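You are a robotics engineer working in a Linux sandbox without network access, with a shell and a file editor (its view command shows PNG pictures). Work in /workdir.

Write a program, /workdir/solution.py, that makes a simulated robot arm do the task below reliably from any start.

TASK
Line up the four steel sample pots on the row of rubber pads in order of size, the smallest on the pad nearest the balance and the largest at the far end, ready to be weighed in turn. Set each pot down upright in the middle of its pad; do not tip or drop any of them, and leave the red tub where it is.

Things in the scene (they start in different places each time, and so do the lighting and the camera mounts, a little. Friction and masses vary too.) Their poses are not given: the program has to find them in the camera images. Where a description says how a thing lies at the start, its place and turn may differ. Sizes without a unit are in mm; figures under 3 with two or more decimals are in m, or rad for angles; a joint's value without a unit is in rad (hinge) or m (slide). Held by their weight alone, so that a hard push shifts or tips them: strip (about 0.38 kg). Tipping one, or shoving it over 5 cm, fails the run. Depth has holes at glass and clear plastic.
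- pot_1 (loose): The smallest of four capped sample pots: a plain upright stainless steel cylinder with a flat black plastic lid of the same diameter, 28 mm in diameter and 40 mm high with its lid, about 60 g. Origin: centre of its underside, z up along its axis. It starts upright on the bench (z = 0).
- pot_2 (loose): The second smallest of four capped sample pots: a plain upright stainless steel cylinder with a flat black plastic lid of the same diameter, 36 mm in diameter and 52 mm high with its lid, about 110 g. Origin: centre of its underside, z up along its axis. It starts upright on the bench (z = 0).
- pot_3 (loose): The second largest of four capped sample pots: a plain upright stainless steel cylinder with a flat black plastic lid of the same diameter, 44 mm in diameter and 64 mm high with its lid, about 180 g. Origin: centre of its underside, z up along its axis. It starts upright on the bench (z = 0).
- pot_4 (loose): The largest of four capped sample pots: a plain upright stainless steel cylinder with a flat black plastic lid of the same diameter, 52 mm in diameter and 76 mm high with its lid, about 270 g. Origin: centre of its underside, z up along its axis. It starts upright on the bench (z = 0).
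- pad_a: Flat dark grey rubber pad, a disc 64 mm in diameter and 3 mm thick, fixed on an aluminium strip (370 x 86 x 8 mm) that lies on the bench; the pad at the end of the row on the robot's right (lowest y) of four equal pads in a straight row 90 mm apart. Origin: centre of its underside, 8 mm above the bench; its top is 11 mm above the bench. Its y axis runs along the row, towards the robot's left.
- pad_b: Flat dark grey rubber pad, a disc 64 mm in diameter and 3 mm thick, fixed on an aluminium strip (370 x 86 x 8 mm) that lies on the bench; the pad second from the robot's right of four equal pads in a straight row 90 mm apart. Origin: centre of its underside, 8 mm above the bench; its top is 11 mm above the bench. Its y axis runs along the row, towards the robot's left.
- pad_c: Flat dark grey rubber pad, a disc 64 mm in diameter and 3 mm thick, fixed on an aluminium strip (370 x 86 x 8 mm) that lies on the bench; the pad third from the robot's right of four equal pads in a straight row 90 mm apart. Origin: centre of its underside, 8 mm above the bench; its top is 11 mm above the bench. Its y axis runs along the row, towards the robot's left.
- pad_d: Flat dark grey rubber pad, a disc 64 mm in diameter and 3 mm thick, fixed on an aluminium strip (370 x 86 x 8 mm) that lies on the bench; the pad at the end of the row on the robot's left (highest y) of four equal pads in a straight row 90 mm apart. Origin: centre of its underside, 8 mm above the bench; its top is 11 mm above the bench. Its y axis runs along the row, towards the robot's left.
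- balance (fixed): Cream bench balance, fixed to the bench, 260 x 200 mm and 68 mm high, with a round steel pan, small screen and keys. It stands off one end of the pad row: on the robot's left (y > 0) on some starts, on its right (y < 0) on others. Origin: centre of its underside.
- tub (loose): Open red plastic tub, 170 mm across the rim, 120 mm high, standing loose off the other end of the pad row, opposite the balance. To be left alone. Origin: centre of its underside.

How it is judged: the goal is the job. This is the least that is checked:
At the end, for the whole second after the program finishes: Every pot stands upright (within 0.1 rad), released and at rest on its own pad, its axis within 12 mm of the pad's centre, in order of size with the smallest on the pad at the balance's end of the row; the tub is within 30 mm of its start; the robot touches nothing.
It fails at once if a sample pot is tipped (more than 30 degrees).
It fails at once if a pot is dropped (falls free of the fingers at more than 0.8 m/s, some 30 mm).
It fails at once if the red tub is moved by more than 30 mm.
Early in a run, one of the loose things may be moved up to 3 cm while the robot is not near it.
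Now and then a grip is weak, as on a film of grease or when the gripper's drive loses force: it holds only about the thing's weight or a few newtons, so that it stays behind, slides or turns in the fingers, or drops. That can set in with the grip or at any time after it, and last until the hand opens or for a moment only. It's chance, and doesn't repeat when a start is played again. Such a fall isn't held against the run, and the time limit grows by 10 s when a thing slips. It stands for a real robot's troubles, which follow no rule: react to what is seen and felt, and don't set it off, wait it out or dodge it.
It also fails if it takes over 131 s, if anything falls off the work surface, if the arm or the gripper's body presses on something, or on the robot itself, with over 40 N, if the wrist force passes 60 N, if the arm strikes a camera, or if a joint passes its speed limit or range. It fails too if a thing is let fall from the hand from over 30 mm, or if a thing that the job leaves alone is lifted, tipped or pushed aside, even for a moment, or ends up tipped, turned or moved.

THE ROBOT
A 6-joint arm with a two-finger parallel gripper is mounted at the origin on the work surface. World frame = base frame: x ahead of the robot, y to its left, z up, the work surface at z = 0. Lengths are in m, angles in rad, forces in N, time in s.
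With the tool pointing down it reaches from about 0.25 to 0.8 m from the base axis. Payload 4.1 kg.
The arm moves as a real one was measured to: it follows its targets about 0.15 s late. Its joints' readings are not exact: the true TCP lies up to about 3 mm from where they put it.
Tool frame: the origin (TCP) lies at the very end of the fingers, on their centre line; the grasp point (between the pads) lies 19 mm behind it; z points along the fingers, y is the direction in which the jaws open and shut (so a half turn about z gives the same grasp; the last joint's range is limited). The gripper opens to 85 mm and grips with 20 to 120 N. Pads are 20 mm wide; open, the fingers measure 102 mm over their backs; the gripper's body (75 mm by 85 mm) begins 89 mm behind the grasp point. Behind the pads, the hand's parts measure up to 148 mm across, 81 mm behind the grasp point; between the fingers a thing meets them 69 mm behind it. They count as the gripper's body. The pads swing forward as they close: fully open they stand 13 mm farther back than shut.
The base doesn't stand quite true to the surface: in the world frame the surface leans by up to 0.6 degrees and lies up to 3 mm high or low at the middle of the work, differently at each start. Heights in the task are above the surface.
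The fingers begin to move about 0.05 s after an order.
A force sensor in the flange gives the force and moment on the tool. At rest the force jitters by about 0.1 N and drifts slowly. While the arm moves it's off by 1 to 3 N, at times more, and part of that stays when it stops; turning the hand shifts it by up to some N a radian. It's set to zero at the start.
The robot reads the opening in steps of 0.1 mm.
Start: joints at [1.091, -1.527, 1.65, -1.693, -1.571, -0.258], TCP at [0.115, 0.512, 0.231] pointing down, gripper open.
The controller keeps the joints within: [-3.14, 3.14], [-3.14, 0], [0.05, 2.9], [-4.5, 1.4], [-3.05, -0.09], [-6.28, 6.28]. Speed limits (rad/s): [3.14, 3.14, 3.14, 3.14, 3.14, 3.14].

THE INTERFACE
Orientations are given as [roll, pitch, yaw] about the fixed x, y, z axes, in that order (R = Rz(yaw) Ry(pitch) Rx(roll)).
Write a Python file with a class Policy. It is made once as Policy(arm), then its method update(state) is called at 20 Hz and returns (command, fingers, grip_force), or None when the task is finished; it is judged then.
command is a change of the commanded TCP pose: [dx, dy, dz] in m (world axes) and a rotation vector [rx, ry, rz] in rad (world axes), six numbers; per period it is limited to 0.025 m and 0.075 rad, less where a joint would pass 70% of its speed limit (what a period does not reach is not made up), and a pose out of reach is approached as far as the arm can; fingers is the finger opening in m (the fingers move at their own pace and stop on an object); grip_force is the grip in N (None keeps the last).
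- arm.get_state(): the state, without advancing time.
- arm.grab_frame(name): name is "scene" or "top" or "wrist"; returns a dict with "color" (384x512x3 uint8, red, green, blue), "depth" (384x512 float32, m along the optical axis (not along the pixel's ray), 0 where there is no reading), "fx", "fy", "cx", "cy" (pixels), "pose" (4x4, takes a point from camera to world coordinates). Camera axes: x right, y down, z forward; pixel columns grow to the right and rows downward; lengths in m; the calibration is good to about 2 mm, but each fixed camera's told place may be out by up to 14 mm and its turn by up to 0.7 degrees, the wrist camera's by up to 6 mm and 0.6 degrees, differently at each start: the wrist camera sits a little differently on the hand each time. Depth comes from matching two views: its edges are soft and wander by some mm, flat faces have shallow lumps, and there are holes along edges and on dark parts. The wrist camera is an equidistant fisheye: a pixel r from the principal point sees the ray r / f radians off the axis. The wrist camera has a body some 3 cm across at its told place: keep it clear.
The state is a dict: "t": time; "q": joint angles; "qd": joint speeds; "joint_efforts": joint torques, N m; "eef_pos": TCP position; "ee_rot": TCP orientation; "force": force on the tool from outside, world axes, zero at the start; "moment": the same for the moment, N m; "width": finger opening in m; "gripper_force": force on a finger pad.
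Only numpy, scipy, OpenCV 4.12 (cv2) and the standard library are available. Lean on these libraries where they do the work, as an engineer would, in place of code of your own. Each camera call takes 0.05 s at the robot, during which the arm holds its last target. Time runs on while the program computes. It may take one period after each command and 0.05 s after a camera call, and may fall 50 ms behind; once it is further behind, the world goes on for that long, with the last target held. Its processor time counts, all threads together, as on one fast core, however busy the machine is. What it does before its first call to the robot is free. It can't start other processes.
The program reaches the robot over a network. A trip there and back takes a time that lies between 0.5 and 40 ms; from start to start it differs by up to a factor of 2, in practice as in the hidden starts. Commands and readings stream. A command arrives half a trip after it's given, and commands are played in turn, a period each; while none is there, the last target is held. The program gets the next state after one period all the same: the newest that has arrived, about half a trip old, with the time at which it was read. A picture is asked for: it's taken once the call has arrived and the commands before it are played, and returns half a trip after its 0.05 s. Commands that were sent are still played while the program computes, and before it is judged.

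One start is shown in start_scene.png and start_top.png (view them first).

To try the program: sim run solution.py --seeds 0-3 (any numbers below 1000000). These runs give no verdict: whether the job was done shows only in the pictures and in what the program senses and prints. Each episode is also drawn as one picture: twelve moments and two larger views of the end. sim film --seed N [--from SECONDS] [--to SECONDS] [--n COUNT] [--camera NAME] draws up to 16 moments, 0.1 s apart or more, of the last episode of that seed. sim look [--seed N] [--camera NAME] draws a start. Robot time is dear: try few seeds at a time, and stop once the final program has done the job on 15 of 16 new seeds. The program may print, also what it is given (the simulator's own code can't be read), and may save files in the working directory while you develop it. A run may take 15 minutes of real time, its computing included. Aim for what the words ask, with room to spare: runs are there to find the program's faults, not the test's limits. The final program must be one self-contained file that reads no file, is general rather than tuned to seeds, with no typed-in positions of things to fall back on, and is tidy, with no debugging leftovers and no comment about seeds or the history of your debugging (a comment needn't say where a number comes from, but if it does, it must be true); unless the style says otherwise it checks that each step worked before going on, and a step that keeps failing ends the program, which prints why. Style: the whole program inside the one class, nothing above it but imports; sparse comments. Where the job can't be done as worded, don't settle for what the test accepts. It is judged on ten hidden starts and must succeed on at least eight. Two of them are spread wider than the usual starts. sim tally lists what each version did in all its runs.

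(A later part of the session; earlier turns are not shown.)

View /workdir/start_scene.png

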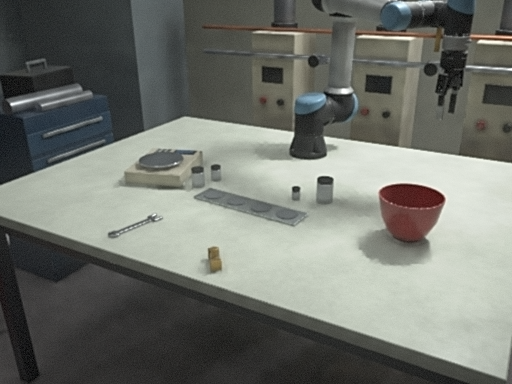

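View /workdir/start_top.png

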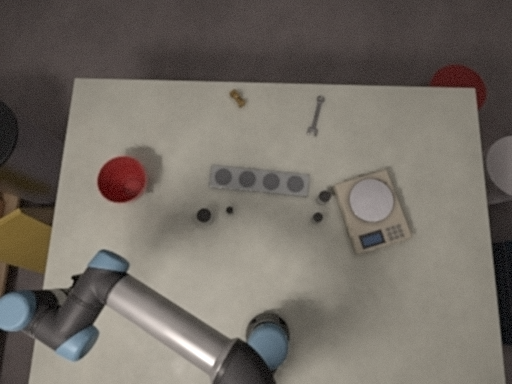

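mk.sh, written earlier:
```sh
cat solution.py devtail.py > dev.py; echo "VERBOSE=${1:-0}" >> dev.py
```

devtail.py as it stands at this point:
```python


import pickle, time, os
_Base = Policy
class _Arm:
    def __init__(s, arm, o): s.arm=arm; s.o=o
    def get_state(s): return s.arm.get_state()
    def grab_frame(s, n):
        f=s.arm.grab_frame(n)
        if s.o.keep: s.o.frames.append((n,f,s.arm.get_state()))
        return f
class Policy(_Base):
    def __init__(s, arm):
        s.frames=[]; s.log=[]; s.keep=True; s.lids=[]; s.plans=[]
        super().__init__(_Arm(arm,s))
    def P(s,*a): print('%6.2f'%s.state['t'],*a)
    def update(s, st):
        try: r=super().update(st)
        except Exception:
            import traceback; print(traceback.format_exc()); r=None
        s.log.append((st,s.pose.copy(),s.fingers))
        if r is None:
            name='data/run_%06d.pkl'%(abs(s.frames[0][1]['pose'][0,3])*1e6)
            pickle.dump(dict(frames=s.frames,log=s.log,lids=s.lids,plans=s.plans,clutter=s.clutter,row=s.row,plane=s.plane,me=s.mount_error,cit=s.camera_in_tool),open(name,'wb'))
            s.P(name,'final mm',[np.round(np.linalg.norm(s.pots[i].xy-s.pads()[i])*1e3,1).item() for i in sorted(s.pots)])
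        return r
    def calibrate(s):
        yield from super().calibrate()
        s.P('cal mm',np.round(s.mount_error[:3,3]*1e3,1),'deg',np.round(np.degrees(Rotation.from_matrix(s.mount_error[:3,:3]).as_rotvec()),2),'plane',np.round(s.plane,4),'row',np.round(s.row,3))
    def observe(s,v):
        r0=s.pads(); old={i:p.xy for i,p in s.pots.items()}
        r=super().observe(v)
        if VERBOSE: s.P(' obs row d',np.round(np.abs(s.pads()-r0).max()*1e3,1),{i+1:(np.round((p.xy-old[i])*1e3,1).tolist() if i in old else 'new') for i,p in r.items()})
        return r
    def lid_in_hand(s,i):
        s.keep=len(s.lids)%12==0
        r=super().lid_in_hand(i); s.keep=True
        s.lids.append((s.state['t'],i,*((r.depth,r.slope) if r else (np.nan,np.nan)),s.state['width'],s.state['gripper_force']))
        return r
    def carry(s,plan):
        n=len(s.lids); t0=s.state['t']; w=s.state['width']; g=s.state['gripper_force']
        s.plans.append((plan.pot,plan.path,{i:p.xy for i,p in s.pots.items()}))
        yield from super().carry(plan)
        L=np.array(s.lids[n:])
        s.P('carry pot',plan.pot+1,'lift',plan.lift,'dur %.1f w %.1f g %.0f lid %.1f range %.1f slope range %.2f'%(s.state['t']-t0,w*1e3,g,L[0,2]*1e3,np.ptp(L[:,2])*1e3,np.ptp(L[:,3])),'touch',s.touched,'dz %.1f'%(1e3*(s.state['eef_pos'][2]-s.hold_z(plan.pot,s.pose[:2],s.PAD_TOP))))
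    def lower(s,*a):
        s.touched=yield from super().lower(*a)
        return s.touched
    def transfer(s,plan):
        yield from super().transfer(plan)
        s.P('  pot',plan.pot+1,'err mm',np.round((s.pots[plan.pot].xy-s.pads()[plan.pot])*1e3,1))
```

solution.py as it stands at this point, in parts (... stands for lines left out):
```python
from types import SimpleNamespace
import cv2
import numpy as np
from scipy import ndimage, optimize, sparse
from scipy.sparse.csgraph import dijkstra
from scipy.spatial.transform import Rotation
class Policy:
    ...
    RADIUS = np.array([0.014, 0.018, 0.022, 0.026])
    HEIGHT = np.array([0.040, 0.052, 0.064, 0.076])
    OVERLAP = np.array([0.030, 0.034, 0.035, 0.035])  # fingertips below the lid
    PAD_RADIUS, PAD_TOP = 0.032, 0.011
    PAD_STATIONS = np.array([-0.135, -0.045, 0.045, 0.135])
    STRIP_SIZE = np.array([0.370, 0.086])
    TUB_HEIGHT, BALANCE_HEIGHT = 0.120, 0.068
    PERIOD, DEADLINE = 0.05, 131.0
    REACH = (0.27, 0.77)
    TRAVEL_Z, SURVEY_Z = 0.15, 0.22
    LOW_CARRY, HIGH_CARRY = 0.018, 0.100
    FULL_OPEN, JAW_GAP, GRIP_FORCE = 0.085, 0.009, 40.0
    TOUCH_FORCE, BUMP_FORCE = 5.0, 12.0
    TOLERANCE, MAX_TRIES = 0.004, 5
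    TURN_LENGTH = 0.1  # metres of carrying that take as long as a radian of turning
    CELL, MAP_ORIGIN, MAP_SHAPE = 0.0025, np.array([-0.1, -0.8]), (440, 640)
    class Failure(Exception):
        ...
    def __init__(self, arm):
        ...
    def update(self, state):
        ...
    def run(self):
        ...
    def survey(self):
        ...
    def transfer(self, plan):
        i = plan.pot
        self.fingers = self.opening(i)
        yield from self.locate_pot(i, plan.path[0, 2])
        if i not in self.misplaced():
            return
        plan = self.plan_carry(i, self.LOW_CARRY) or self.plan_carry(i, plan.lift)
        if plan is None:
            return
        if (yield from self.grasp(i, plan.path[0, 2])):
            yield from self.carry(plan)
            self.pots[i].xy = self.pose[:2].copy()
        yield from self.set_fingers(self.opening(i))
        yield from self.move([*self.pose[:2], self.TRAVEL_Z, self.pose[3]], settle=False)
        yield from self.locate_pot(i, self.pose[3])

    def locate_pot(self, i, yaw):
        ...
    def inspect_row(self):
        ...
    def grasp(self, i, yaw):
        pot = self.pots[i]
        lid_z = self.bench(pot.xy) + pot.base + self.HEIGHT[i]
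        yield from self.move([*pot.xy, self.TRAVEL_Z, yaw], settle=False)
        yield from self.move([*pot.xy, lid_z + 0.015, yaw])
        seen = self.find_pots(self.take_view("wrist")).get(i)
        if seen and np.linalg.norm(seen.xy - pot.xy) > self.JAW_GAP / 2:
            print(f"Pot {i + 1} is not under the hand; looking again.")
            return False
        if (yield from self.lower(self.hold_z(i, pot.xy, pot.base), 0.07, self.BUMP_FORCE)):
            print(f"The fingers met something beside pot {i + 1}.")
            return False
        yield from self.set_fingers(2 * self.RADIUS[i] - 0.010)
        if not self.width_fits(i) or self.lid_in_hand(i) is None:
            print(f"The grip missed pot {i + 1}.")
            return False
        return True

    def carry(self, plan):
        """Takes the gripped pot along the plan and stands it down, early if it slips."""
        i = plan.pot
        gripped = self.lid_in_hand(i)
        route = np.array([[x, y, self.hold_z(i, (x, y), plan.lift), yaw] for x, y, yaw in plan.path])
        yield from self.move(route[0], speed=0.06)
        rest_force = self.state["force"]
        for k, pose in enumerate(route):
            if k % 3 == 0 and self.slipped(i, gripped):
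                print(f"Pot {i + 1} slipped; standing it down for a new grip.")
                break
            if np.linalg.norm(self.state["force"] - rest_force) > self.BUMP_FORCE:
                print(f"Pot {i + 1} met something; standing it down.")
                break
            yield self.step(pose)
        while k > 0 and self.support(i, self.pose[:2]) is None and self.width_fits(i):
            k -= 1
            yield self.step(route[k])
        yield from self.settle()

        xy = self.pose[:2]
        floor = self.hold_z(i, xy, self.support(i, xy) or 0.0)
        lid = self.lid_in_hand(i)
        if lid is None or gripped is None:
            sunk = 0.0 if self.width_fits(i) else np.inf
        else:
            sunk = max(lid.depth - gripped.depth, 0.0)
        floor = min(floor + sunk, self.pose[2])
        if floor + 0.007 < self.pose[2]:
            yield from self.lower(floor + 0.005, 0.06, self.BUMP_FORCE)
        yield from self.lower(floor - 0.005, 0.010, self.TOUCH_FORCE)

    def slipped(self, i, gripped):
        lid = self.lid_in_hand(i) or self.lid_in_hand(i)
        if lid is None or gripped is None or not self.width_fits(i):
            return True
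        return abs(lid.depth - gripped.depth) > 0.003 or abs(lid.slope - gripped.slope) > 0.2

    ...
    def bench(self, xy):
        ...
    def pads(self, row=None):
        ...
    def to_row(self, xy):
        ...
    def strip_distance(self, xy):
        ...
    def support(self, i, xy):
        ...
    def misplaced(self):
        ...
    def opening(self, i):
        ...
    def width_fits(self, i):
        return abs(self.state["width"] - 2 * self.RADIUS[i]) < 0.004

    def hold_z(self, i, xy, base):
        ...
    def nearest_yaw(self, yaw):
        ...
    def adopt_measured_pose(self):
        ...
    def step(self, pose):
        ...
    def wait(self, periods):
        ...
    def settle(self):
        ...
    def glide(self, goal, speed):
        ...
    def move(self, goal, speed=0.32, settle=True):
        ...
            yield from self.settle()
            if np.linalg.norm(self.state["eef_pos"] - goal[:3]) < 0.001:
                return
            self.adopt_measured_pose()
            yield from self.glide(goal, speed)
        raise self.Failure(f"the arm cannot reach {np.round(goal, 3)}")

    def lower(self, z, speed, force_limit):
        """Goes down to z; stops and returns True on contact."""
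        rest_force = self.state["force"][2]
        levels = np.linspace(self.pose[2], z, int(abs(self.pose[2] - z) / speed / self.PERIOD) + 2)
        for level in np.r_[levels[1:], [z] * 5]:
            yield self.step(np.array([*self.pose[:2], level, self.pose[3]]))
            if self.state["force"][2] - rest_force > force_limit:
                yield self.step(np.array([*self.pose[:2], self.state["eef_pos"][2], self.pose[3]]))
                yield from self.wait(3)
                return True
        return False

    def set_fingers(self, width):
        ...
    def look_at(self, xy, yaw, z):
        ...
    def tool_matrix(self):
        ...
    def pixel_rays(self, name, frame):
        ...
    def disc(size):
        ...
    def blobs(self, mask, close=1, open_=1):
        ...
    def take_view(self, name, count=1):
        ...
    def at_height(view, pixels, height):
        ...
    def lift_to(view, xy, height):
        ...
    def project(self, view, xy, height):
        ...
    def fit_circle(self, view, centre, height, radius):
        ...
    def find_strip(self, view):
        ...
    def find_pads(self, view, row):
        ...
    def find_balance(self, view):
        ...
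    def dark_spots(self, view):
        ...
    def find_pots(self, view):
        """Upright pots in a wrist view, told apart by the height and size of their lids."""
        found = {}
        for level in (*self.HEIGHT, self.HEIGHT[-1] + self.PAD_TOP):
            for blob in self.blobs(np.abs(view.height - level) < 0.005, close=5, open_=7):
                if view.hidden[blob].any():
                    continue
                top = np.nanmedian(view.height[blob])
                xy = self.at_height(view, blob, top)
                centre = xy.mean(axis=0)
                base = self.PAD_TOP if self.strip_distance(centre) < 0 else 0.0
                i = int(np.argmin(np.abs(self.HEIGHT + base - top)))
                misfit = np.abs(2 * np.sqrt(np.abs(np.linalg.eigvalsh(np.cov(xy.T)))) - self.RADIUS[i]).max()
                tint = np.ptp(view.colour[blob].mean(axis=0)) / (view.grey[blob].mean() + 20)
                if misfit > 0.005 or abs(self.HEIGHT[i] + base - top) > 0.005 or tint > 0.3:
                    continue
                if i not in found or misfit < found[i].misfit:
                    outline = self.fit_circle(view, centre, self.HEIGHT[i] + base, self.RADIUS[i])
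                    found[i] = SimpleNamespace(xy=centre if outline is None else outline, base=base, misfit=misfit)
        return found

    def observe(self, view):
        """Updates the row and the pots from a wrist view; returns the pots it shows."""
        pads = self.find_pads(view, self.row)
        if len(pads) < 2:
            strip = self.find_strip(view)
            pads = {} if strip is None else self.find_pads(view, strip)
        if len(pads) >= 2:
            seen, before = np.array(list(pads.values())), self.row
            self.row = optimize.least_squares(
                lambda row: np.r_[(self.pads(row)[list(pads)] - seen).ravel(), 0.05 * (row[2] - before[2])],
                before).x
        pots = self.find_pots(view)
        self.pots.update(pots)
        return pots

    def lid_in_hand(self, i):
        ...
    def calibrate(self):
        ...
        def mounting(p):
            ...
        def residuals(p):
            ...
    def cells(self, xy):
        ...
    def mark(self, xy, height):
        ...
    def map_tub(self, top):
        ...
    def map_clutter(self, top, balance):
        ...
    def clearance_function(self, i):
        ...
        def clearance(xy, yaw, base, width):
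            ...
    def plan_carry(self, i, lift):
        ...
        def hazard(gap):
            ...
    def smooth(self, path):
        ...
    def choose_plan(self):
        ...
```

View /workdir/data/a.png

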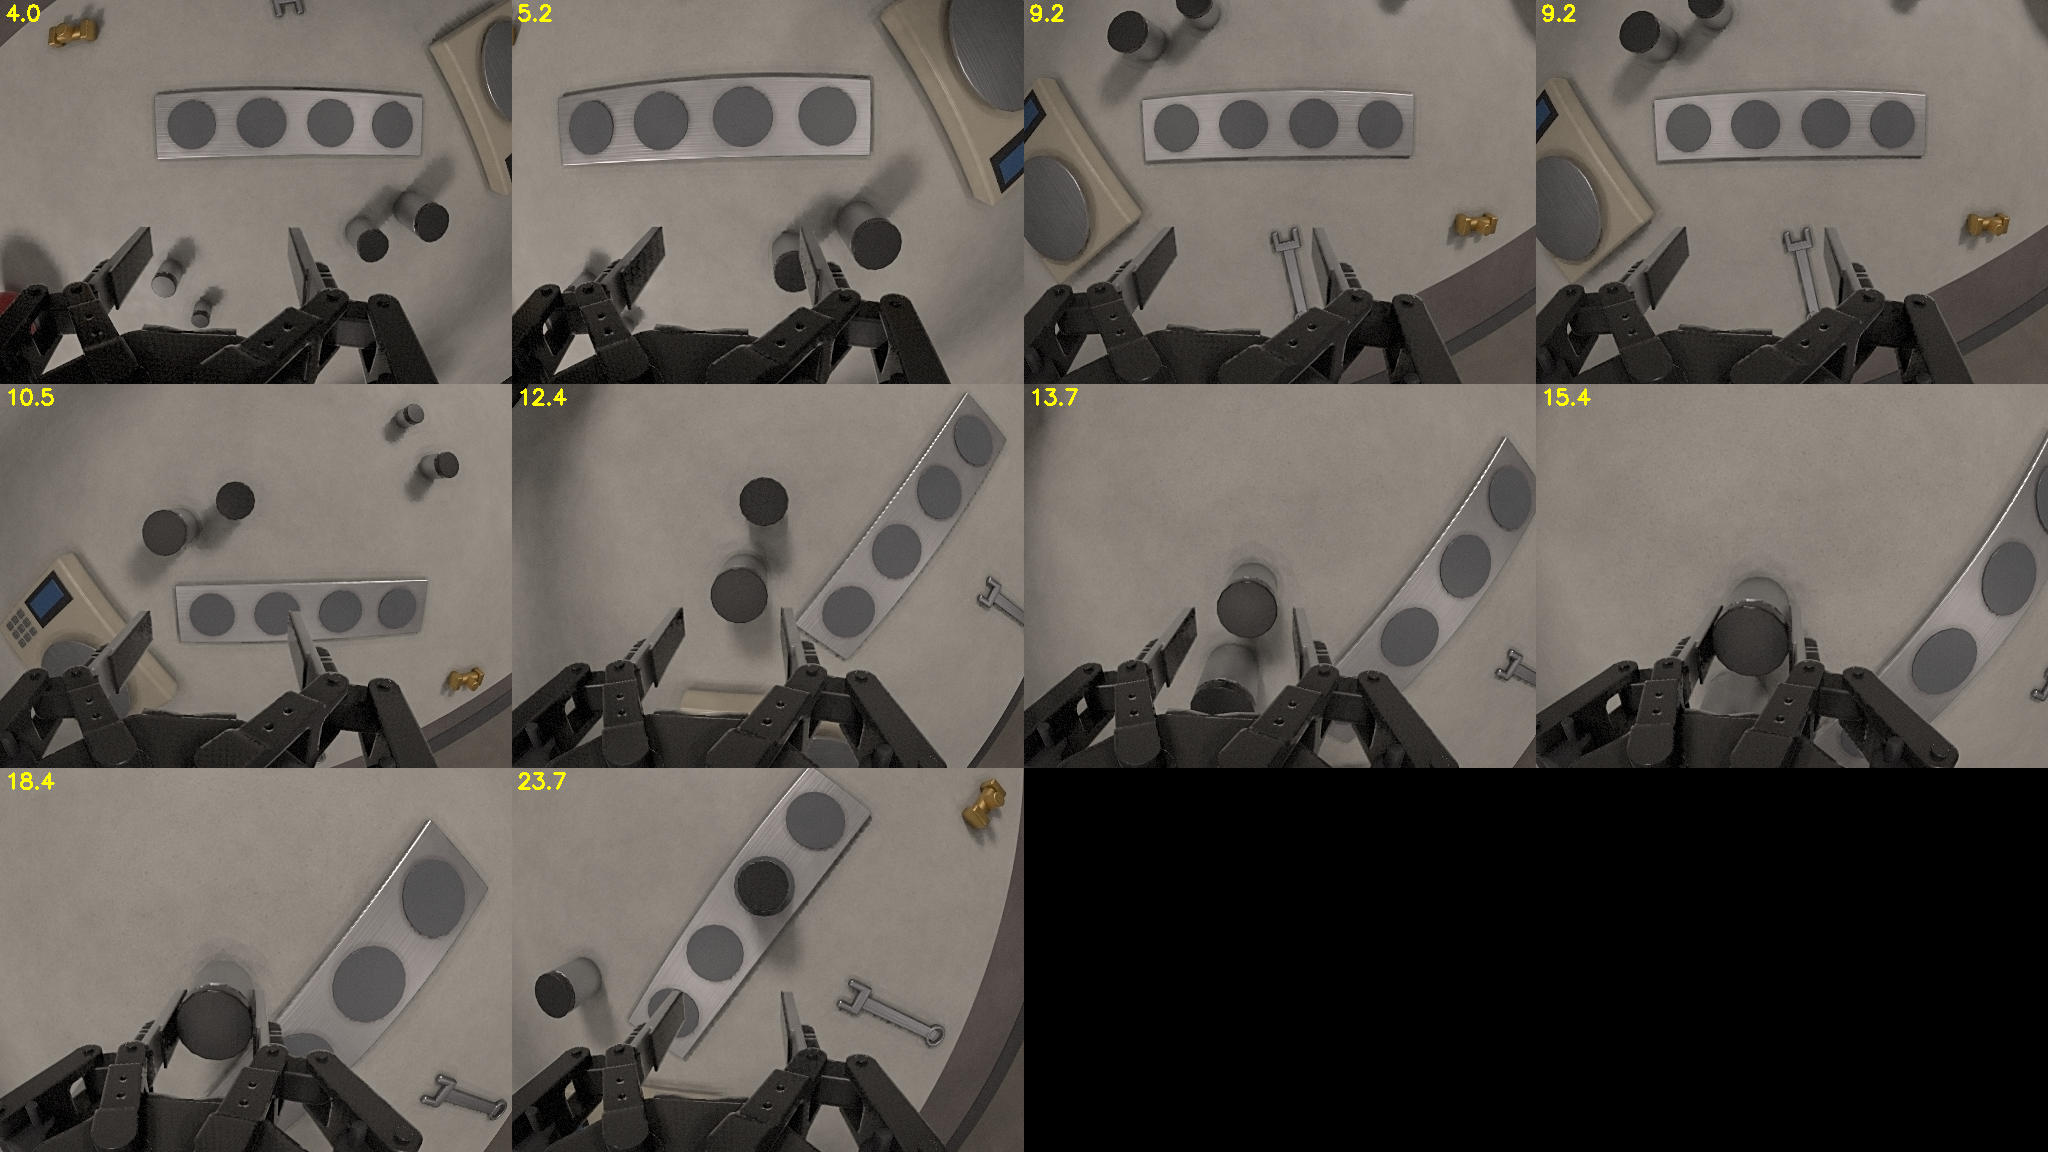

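```bash
cd /workdir; python3 - <<'E'
s=open('solution.py').read()
s=s.replace("""                    found[i] = SimpleNamespace(xy=centre if outline is None else outline, base=base, misfit=misfit)
""","""                    found[i] = SimpleNamespace(xy=centre if outline is None else outline, base=base, misfit=misfit,
                                               slant=np.linalg.norm(centre - view.pose[:2, 3]))
""")
s=s.replace("""        self.pots.update(pots)
""","""        for i, pot in pots.items():
            old = self.pots.get(i)
            if old is None or pot.slant < old.slant + 0.03 or np.linalg.norm(pot.xy - old.xy) > 0.005:
                self.pots[i] = pot
""")
s=s.replace("""            self.pots[i].xy = self.pose[:2].copy()
""","""            self.pots[i].xy, self.pots[i].slant = self.pose[:2].copy(), np.inf
""")
s=s.replace("""abs(self.state["width"] - 2 * self.RADIUS[i]) < 0.004""","""-0.005 < self.state["width"] - 2 * self.RADIUS[i] < 0.003

    def grip_is_firm(self, i):
        return self.width_fits(i) and self.state["gripper_force"] > self.GRIP_FORCE / 3""")
s=s.replace("""        if not self.width_fits(i) or self.lid_in_hand(i) is None:
            print(f"The grip missed pot {i + 1}.")""","""        if not self.grip_is_firm(i) or self.lid_in_hand(i) is None:
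            print(f"No firm grip on pot {i + 1}.")""")
s=s.replace("if k % 3 == 0 and self.slipped(i, gripped):","if not self.grip_is_firm(i) or (k % 3 == 0 and self.slipped(i, gripped)):")
s=s.replace("if lid is None or gripped is None or not self.width_fits(i):\n            return True","if lid is None or gripped is None:\n            return True")
open('solution.py','w').write(s)
s=open('devtail.py').read()
s=s.replace("    def lower(","""    def find_pots(s,v):
        r=super().find_pots(v)
        if s.pose[2]<0.13: s.hover={i+1:np.round(np.linalg.norm(p.xy-s.pots[i].xy)*1e3,1).item() for i,p in r.items()}
        return r
    def lower(""")
s=s.replace("        n=len(s.lids);","        cl=s.clearance_function(plan.pot);i=plan.pot;p=plan.path;gaps=np.round(1e3*np.array([cl(p[0,:2],p[0,2],0,s.opening(i)),cl(p[:,:2],p[:,2],plan.lift,2*s.RADIUS[i]).min(),cl(p[-1,:2],p[-1,2],.011,s.opening(i))]))\n        n=len(s.lids);")
s=s.replace("'touch',s.touched,","'gaps',gaps,'hover',s.hover.get(i+1),'touch',s.touched,")
open('devtail.py','w').write(s)
E
sh mk.sh 0; time sim run dev.py --seeds 1-4
```

```text
seed 1: stopped at 95.35 s: the program stopped with an error, or used up its computing time (95.35 s, 1.27 s of it while the program computed)
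  peaks (forces smoothed over 0.04 s; joint_speed as a share of its limit): {'wrist_N': 9.63, 'joint_speed': 0.52}
  printed:
    Traceback (most recent call last):
      File "/workdir/dev.py", line 677, in update
        pickle.dump(dict(frames=s.frames,log=s.log,lids=s.lids,plans=s.plans,clutter=s.clutter,row=s.row,plane=s.plane,me=s.mount_error,cit=s.camera_in_tool),open(name,'wb'))
        ~~~~~~~~~~~^^^^^^^^^^^^^^^^^^^^^^^^^^^^^^^^^^^^^^^^^^^^^^^^^^^^^^^^^^^^^^^^^^^^^^^^^^^^^^^^^^^^^^^^^^^^^^^^^^^^^^^^^^^^^^^^^^^^^^^^^^^^^^^^^^^^^^^^^^^^^^^^^^^^^^^^^^^
    OSError: [Errno 27] File too large
      8.72 cal mm [ 3.5 -1.9 -0.3] deg [0.11 0.06 0.38] plane [-0.0079 -0.0039  0.0054] row [ 0.645  0.034 -1.023]
     34.67 carry pot 3 lift 0.018 dur 6.5 w 41.9 g 40 lid -35.8 range 0.2 slope range 0.01 gaps [139.  94. 124.] hover 0.7 touch True dz 1.5
     36.83   pot 3 err mm [-1.8  0.5]
     46.51 carry pot 2 lift 0.018 dur 5.0 w 33.9 g 39 lid -34.7 range 0.2 slope range 0.01 gaps [103.  50.  50.] hover 0.9 touch True dz 0.9
     48.71   pot 2 err mm [-0.8 -0.2]
     65.01 carry pot 1 lift 0.018 dur 10.5 w 25.4 g 40 lid -28.9 range 0.2 slope range 0.04 gaps [141.  49.  40.] hover 0.6 touch True dz 2.1
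     67.26   pot 1 err mm [ 0.2 -1. ]
    Pot 4 slipped; standing it down for a new grip.
     74.64 carry pot 4 lift 0.018 dur 1.7 w 50.0 g 41 lid -38.8 range 17.5 slope range 0.01 gaps [40. 31. 38.] hover 0.7 touch True dz 6.4
     76.79   pot 4 err mm [-246.2  314.5]
     91.54 carry pot 4 lift 0.018 dur 10.9 w 50.0 g 40 lid -38.6 range 0.2 slope range 0.01 gaps [40. 34. 39.] hover 0.8 touch True dz 0.1
     93.64   pot 4 err mm [-0.  -0.3]
    All four pots stand on their pads.
seed 2: ran (68.59 s, 1.07 s of it while the program computed)
  peaks (forces smoothed over 0.04 s; joint_speed as a share of its limit): {'wrist_N': 12.09, 'joint_speed': 0.52}
  printed:
      8.76 cal mm [-0.8 -3.9 -1.8] deg [-0.03 -0.27  0.06] plane [ 0.0033  0.0037 -0.0032] row [0.625 0.092 1.351]
     22.07 carry pot 1 lift 0.018 dur 5.8 w 25.7 g 40 lid -30.7 range 0.2 slope range 0.03 gaps [46. 41. 91.] hover 0.5 touch True dz 0.2
     24.32   pot 1 err mm [-0.  -0.8]
     33.28 carry pot 2 lift 0.018 dur 4.6 w 33.9 g 39 lid -35.8 range 0.1 slope range 0.02 gaps [90. 58. 58.] hover 0.6 touch True dz 0.4
     35.53   pot 2 err mm [-0.3 -0.3]
     45.56 carry pot 3 lift 0.018 dur 5.1 w 42.1 g 40 lid -38.2 range 0.1 slope range 0.01 gaps [42. 50. 45.] hover 0.7 touch True dz 0.1
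     47.81   pot 3 err mm [ 0.2 -0.9]
     63.31 carry pot 4 lift 0.018 dur 10.3 w 50.2 g 40 lid -38.4 range 0.3 slope range 0.01 gaps [121.  39.  43.] hover 0.5 touch True dz 1.9
     65.41   pot 4 err mm [-0.5 -0.7]
    All four pots stand on their pads.
     67.16 data/run_215724.pkl final mm [1.2, 0.8, 1.1, 1.3]
seed 3: ran (79.38 s, 1.02 s of it while the program computed)
  peaks (forces smoothed over 0.04 s; joint_speed as a share of its limit): {'wrist_N': 10.17, 'joint_speed': 0.51}
  printed:
      9.22 cal mm [-1.1  0.6  0.5] deg [0.1  0.19 0.3 ] plane [ 0.0101 -0.0005 -0.0062] row [ 0.641 -0.099  4.385]
     27.37 carry pot 2 lift 0.018 dur 6.0 w 33.8 g 39 lid -35.2 range 0.1 slope range 0.02 gaps [130.  61. 110.] hover 0.6 touch True dz 1.2
     29.57   pot 2 err mm [-1.3 -0.3]
     42.04 carry pot 4 lift 0.018 dur 7.2 w 50.0 g 40 lid -38.9 range 0.2 slope range 0.01 gaps [ 42.  56. 124.] hover 0.6 touch True dz 0.1
     44.14   pot 4 err mm [-0.1  0.2]
     56.39 carry pot 1 lift 0.018 dur 7.1 w 25.5 g 40 lid -31.0 range 0.3 slope range 0.04 gaps [121.  55.  50.] hover 0.9 touch True dz 0.9
     58.64   pot 1 err mm [1.2 0.2]
     73.89 carry pot 3 lift 0.018 dur 9.6 w 42.1 g 40 lid -38.2 range 0.1 slope range 0.01 gaps [34. 34. 36.] hover 0.6 touch True dz -0.3
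     76.14   pot 3 err mm [-2.2 -1.4]
    All four pots stand on their pads.
     77.89 data/run_216745.pkl final mm [1.1, 1.5, 2.8, 0.2]
seed 4: ran (69.18 s, 0.92 s of it while the program computed)
  peaks (forces smoothed over 0.04 s; joint_speed as a share of its limit): {'wrist_N': 10.11, 'joint_speed': 0.54}
  printed:
      9.12 cal mm [-0.3  1.7 -0.2] deg [ 0.09 -0.02  0.54] plane [-0.006  -0.0049  0.0029] row [ 0.653 -0.091  1.383]
     21.02 carry pot 3 lift 0.018 dur 5.2 w 42.2 g 40 lid -36.5 range 0.2 slope range 0.01 gaps [48. 50. 75.] hover 1.0 touch True dz 0.9
     23.22   pot 3 err mm [-1. -0.]
     33.53 carry pot 2 lift 0.018 dur 5.5 w 34.1 g 39 lid -34.2 range 0.1 slope range 0.02 gaps [100.  43.  49.] hover 0.8 touch True dz 0.9
     35.73   pot 2 err mm [-0.7  0.1]
     48.89 carry pot 1 lift 0.018 dur 7.9 w 25.8 g 39 lid -30.3 range 0.2 slope range 0.07 gaps [33. 35. 37.] hover 0.9 touch True dz -0.2
     51.19   pot 1 err mm [0.3 0.6]
     63.97 carry pot 4 lift 0.018 dur 6.9 w 50.2 g 41 lid -38.7 range 0.1 slope range 0.01 gaps [181.  42.  39.] hover 0.8 touch True dz 0.4
     66.12   pot 4 err mm [-0.8 -0.5]
    All four pots stand on their pads.
     67.67 data/run_210294.pkl final mm [0.3, 1.0, 1.0, 0.7]
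seed 1 drawn, picture: /workdir/pics/film_6_1.png
seed 2 drawn, picture: /workdir/pics/film_6_2.png
seed 3 drawn, picture: /workdir/pics/film_6_3.png
seed 4 drawn, picture: /workdir/pics/film_6_4.png
4 run

real	4m16.688s
user	0m0.057s
sys	0m0.000s
```

```bash
cd /workdir; ls -la data; sim film --seed 1 --from 8 --to 28 --n 16 --camera top
```

View /workdir/pics/film_6_1.png

```text
total 303052
drwxr-xr-x 2 agent agent     4096 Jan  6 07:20 .
drwxr-xr-x 4 agent agent     4096 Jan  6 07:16 ..
-rw-r--r-- 1 agent agent  3147997 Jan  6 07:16 a.png
-rw-r--r-- 1 agent agent  3885707 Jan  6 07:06 looks.png
-rw-r--r-- 1 agent agent 17976916 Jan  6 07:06 probe_227304.pkl
-rw-r--r-- 1 agent agent 51410783 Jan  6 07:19 run_210294.pkl
-rw-r--r-- 1 agent agent 67108864 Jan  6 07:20 run_210833.pkl
-rw-r--r-- 1 agent agent 52778901 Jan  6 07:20 run_215724.pkl
-rw-r--r-- 1 agent agent 58400417 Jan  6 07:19 run_216745.pkl
-rw-r--r-- 1 agent agent 55596654 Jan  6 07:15 run_227304.pkl
picture: /workdir/pics/part_0_1.png
```

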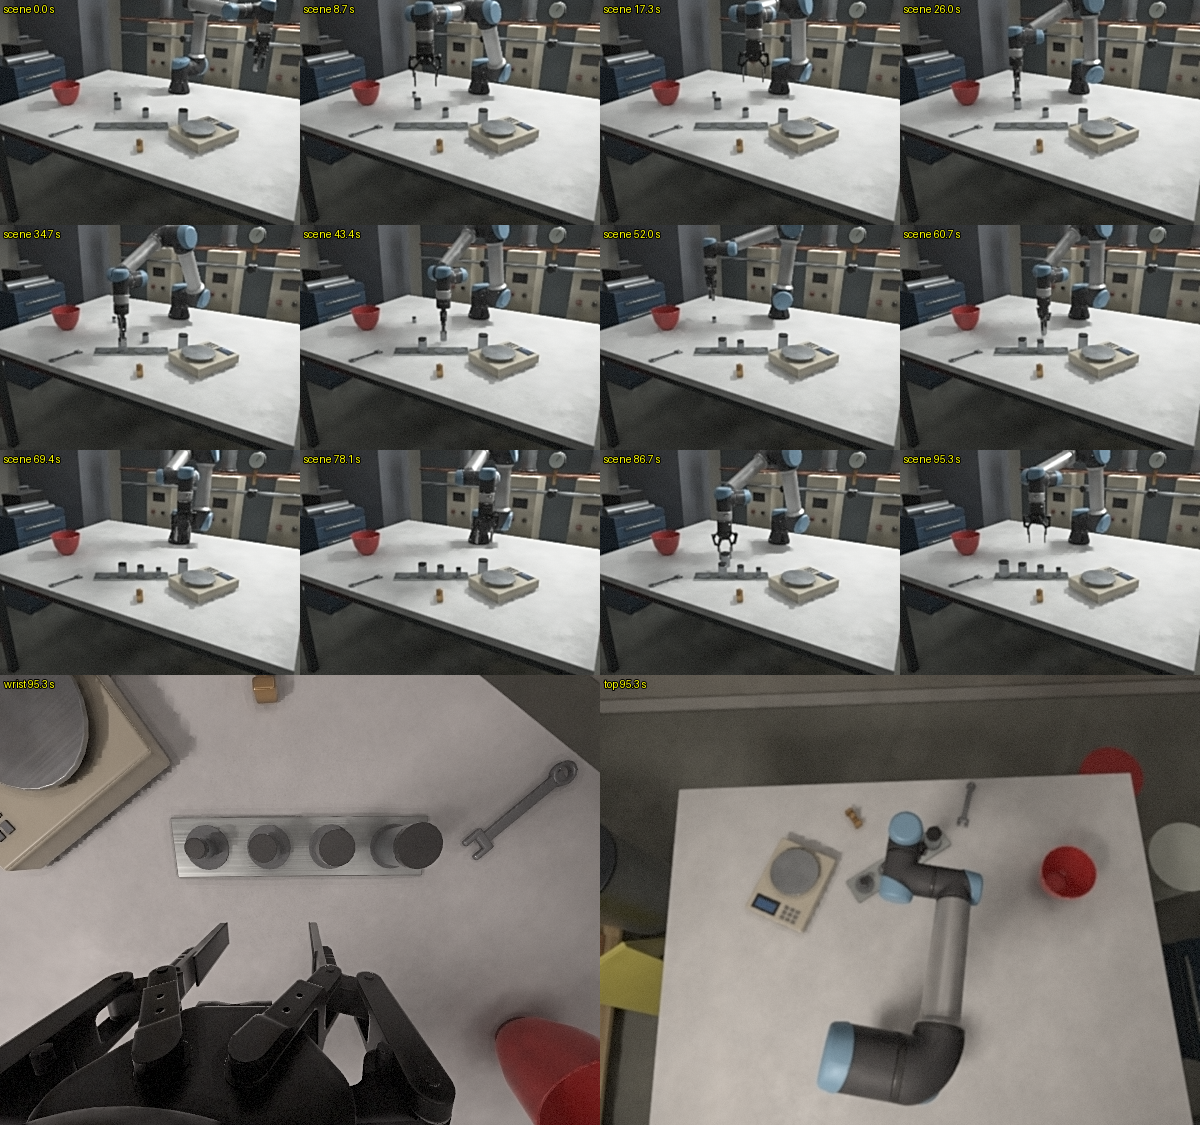

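View /workdir/pics/part_0_1.png

```bash
cd /workdir; cat > ld.py <<'E'
import pickle,gzip,numpy as np
def load(n):
    if n.endswith('gz'):
        D=pickle.load(gzip.open(n,'rb'))
        for _,f,_ in D['frames']: f['depth']=f['depth'].astype(np.float32)/1e4
        return D
    try: return pickle.load(open(n,'rb'))
    except Exception:
        u=pickle._Unpickler(open(n,'rb'))
        try: u.load()
        except Exception: pass
        return dict(frames=[x for x in u.memo.values() if isinstance(x,tuple) and len(x)==3 and isinstance(x[0],str) and x[0] in('top','wrist')])
class A:
    def grab_frame(s,n): return s.q.pop(0)
E
cat > an3.py <<'E'
import glob,numpy as np,cv2,sys
from ld import *
from solution import Policy
np.set_printoptions(precision=3,suppress=True,linewidth=200)
for n in sorted(glob.glob('data/run_*')):
    D=load(n);a=A();p=Policy(a);p.pose=np.array([.1,.5,.23,1.3])
    a.q=[f for _,f,_ in D['frames'][:5]];top=p.take_view('top',5)
    print(n,p.find_strip(top),D.get('row'));print((p.dark_spots(top) if hasattr(p,'dark_spots') else p.small_things(top)).T)
    bg=np.median(top.grey[np.abs(top.height)<.004])
    for b in p.blobs((top.height>.02)&(top.height<.09),open_=3):
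        xy=top.points[b][:,:2].mean(0)
        if xy[0]>.2: print('   ',xy,len(b[0]),'h %.3f grey %.2f'%(np.nanmax(top.height[b]),top.grey[b].min()/bg))
E
python3 an3.py
```

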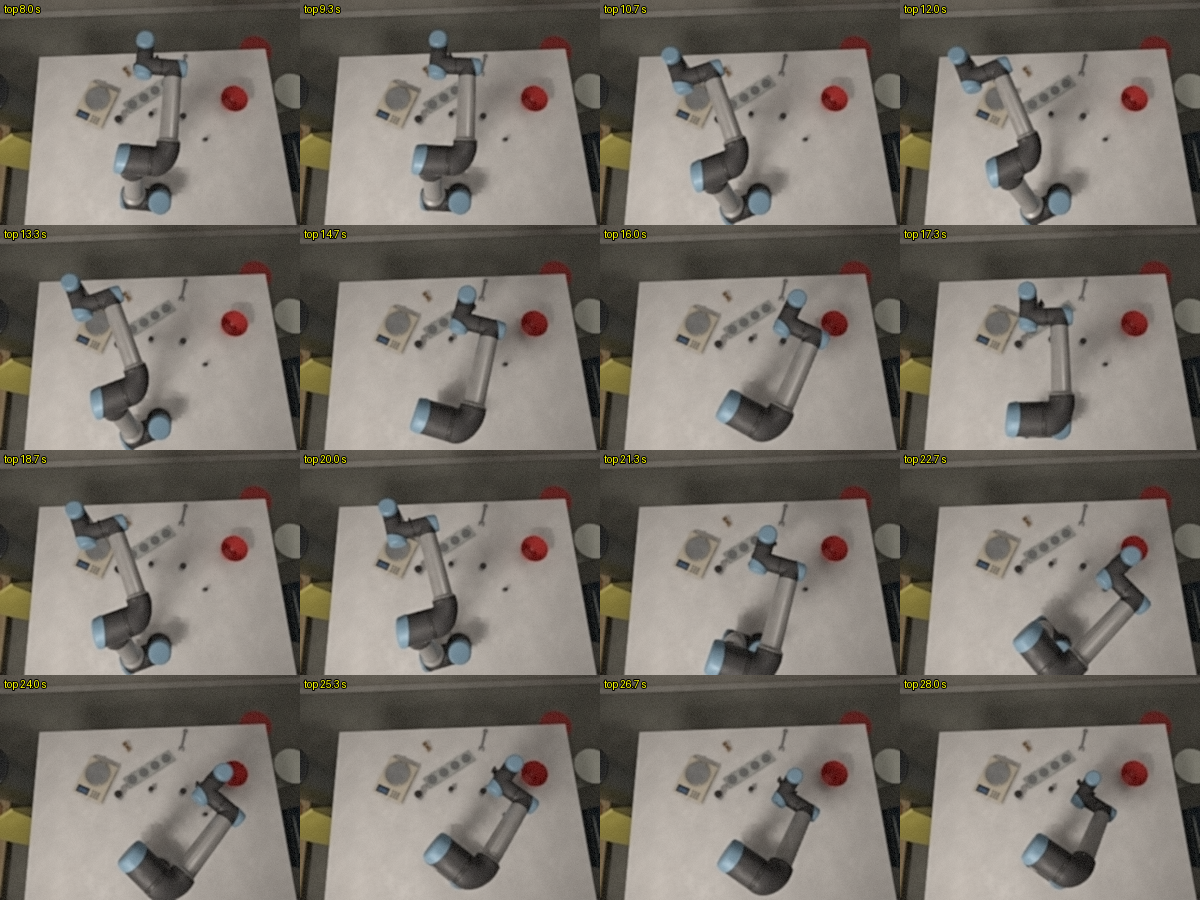

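```text
data/run_210294.pkl [ 0.64  -0.09   1.349] [ 0.653 -0.091  1.382]
[[ 0.5    0.466  0.511  0.572  0.544  0.547  0.334  0.511  0.548  0.53   0.499  0.51   0.468  0.572  0.508  0.548  0.53 ]
 [-0.025  0.228 -0.21   0.025 -0.492 -0.431 -0.452  0.504  0.487  0.49  -0.026 -0.212  0.229  0.027  0.504  0.487  0.49 ]]
    [0.841 0.213] 86 h 0.042 grey 0.42
    [0.647 0.533] 14 h 0.089 grey 0.33
    [0.562 0.559] 951 h 0.090 grey 0.16
    [0.632 0.504] 11 h 0.082 grey 0.52
    [0.596 0.65 ] 5 h 0.088 grey 0.57
    [0.537 0.645] 5 h 0.089 grey 0.33
    [0.548 0.487] 10 h 0.081 grey 0.22
    [0.573 0.026] 49 h 0.040 grey 0.25
    [0.53 0.49] 5 h 0.089 grey 0.30
    [0.508 0.504] 14 h 0.088 grey 0.33
    [ 0.432 -0.463] 4126 h 0.074 grey 0.24
    [0.488 0.602] 5 h 0.086 grey 0.44
    [ 0.499 -0.025] 144 h 0.069 grey 0.32
    [0.468 0.229] 236 h 0.080 grey 0.14
    [ 0.509 -0.212] 94 h 0.052 grey 0.30
data/run_210833.pkl [ 0.637  0.056 -1.023] None
[[ 0.558  0.561  0.578  0.463  0.459  0.488  0.538  0.56   0.324  0.615  0.663  0.461  0.498  0.597  0.483  0.451  0.471  0.445  0.476  0.454  0.487  0.513  0.559  0.456  0.464  0.488  0.324  0.517
   0.513  0.559]
 [ 0.362  0.404  0.44  -0.151  0.253  0.048  0.346  0.325 -0.27   0.314  0.339  0.403  0.479  0.277  0.33   0.387  0.42   0.408  0.395  0.428  0.414 -0.429 -0.411  0.252 -0.151  0.048 -0.27  -0.563
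  -0.429 -0.411]]
    [0.798 0.203] 80 h 0.041 grey 0.41
    [0.56  0.399] 3807 h 0.074 grey 0.20
    [ 0.65  -0.514] 5 h 0.088 grey 0.60
    [ 0.649 -0.534] 8 h 0.090 grey 0.61
    [ 0.638 -0.552] 11 h 0.087 grey 0.64
    [ 0.56  -0.486] 991 h 0.090 grey 0.18
    [ 0.559 -0.411] 8 h 0.088 grey 0.23
    [ 0.513 -0.558] 11 h 0.089 grey 0.49
    [ 0.513 -0.429] 5 h 0.087 grey 0.34
    [0.489 0.049] 96 h 0.054 grey 0.18
    [ 0.464 -0.151] 154 h 0.067 grey 0.24
    [0.457 0.252] 226 h 0.078 grey 0.19
    [ 0.324 -0.27 ] 48 h 0.039 grey 0.21
data/run_215724.pkl [0.638 0.098 1.381] [0.625 0.092 1.351]
[[ 0.548  0.441  0.601  0.526  0.612  0.443  0.434  0.472  0.491  0.481  0.544  0.549  0.442  0.529  0.444  0.546]
 [ 0.235 -0.084 -0.376  0.056 -0.382  0.034 -0.468 -0.547 -0.534 -0.517  0.394  0.236 -0.083  0.056  0.034  0.498]]
    [0.829 0.137] 80 h 0.043 grey 0.52
    [ 0.53 -0.45] 3817 h 0.072 grey 0.17
    [0.708 0.444] 11 h 0.090 grey 0.64
    [0.695 0.494] 5 h 0.087 grey 0.88
    [0.614 0.442] 1002 h 0.090 grey 0.14
    [0.55  0.236] 167 h 0.067 grey 0.28
    [0.528 0.056] 91 h 0.055 grey 0.23
    [0.545 0.498] 22 h 0.084 grey 0.56
    [ 0.442 -0.083] 227 h 0.078 grey 0.21
    [0.444 0.034] 50 h 0.044 grey 0.20
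data/run_216745.pkl [ 0.642 -0.108  1.248] [ 0.641 -0.098  4.386]
[[ 0.443  0.447  0.389  0.426  0.49   0.494  0.425  0.495  0.461  0.456  0.497  0.39   0.492  0.496  0.427  0.609  0.496  0.463  0.475  0.456  0.497]
 [ 0.442  0.423  0.219  0.418  0.015 -0.163  0.057  0.375 -0.566 -0.546 -0.459  0.219  0.017 -0.162  0.058 -0.463 -0.441 -0.571 -0.588 -0.546 -0.459]]
    [0.846 0.149] 84 h 0.042 grey 0.49
    [0.526 0.398] 3895 h 0.074 grey 0.34
    [ 0.629 -0.529] 5 h 0.090 grey 0.54
    [ 0.614 -0.579] 5 h 0.087 grey 0.48
    [ 0.609 -0.463] 5 h 0.081 grey 0.83
    [ 0.541 -0.525] 972 h 0.090 grey 0.14
    [ 0.596 -0.597] 14 h 0.088 grey 0.60
    [ 0.496 -0.441] 62 h 0.088 grey 0.70
    [0.492 0.017] 199 h 0.079 grey 0.25
    [ 0.527 -0.45 ] 5 h 0.075 grey 0.31
    [ 0.496 -0.162] 86 h 0.055 grey 0.25
    [ 0.512 -0.457] 5 h 0.072 grey 0.33
    [ 0.497 -0.459] 8 h 0.085 grey 0.34
    [ 0.475 -0.588] 8 h 0.085 grey 0.57
    [ 0.463 -0.571] 11 h 0.083 grey 0.56
    [ 0.456 -0.549] 11 h 0.088 grey 0.51
    [0.426 0.059] 48 h 0.042 grey 0.30
    [0.39  0.219] 149 h 0.068 grey 0.37
data/run_227304.pkl [ 0.609 -0.109  1.17 ] [ 0.612 -0.093  1.181]
[[ 0.438  0.439  0.495  0.419  0.441  0.517  0.438  0.44   0.496  0.418  0.457  0.467  0.486  0.497  0.484  0.478]
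 [-0.206 -0.123  0.152  0.142 -0.422  0.424 -0.206 -0.121  0.154  0.144  0.57   0.581  0.437  0.432  0.453  0.462]]
    [0.873 0.133] 87 h 0.041 grey 0.58
    [ 0.536 -0.436] 4077 h 0.072 grey 0.28
    [0.609 0.567] 5 h 0.090 grey 0.66
    [0.601 0.576] 5 h 0.089 grey 0.65
    [0.532 0.523] 1016 h 0.090 grey 0.20
    [0.496 0.154] 112 h 0.056 grey 0.32
    [0.491 0.435] 16 h 0.089 grey 0.60
    [0.489 0.599] 5 h 0.089 grey 0.58
    [0.484 0.453] 5 h 0.089 grey 0.59
    [ 0.438 -0.206] 240 h 0.078 grey 0.31
    [0.478 0.462] 5 h 0.080 grey 0.43
    [ 0.439 -0.121] 163 h 0.072 grey 0.28
    [0.467 0.581] 5 h 0.086 grey 0.65
    [0.457 0.57 ] 8 h 0.085 grey 0.81
    [0.418 0.143] 42 h 0.041 grey 0.30
```

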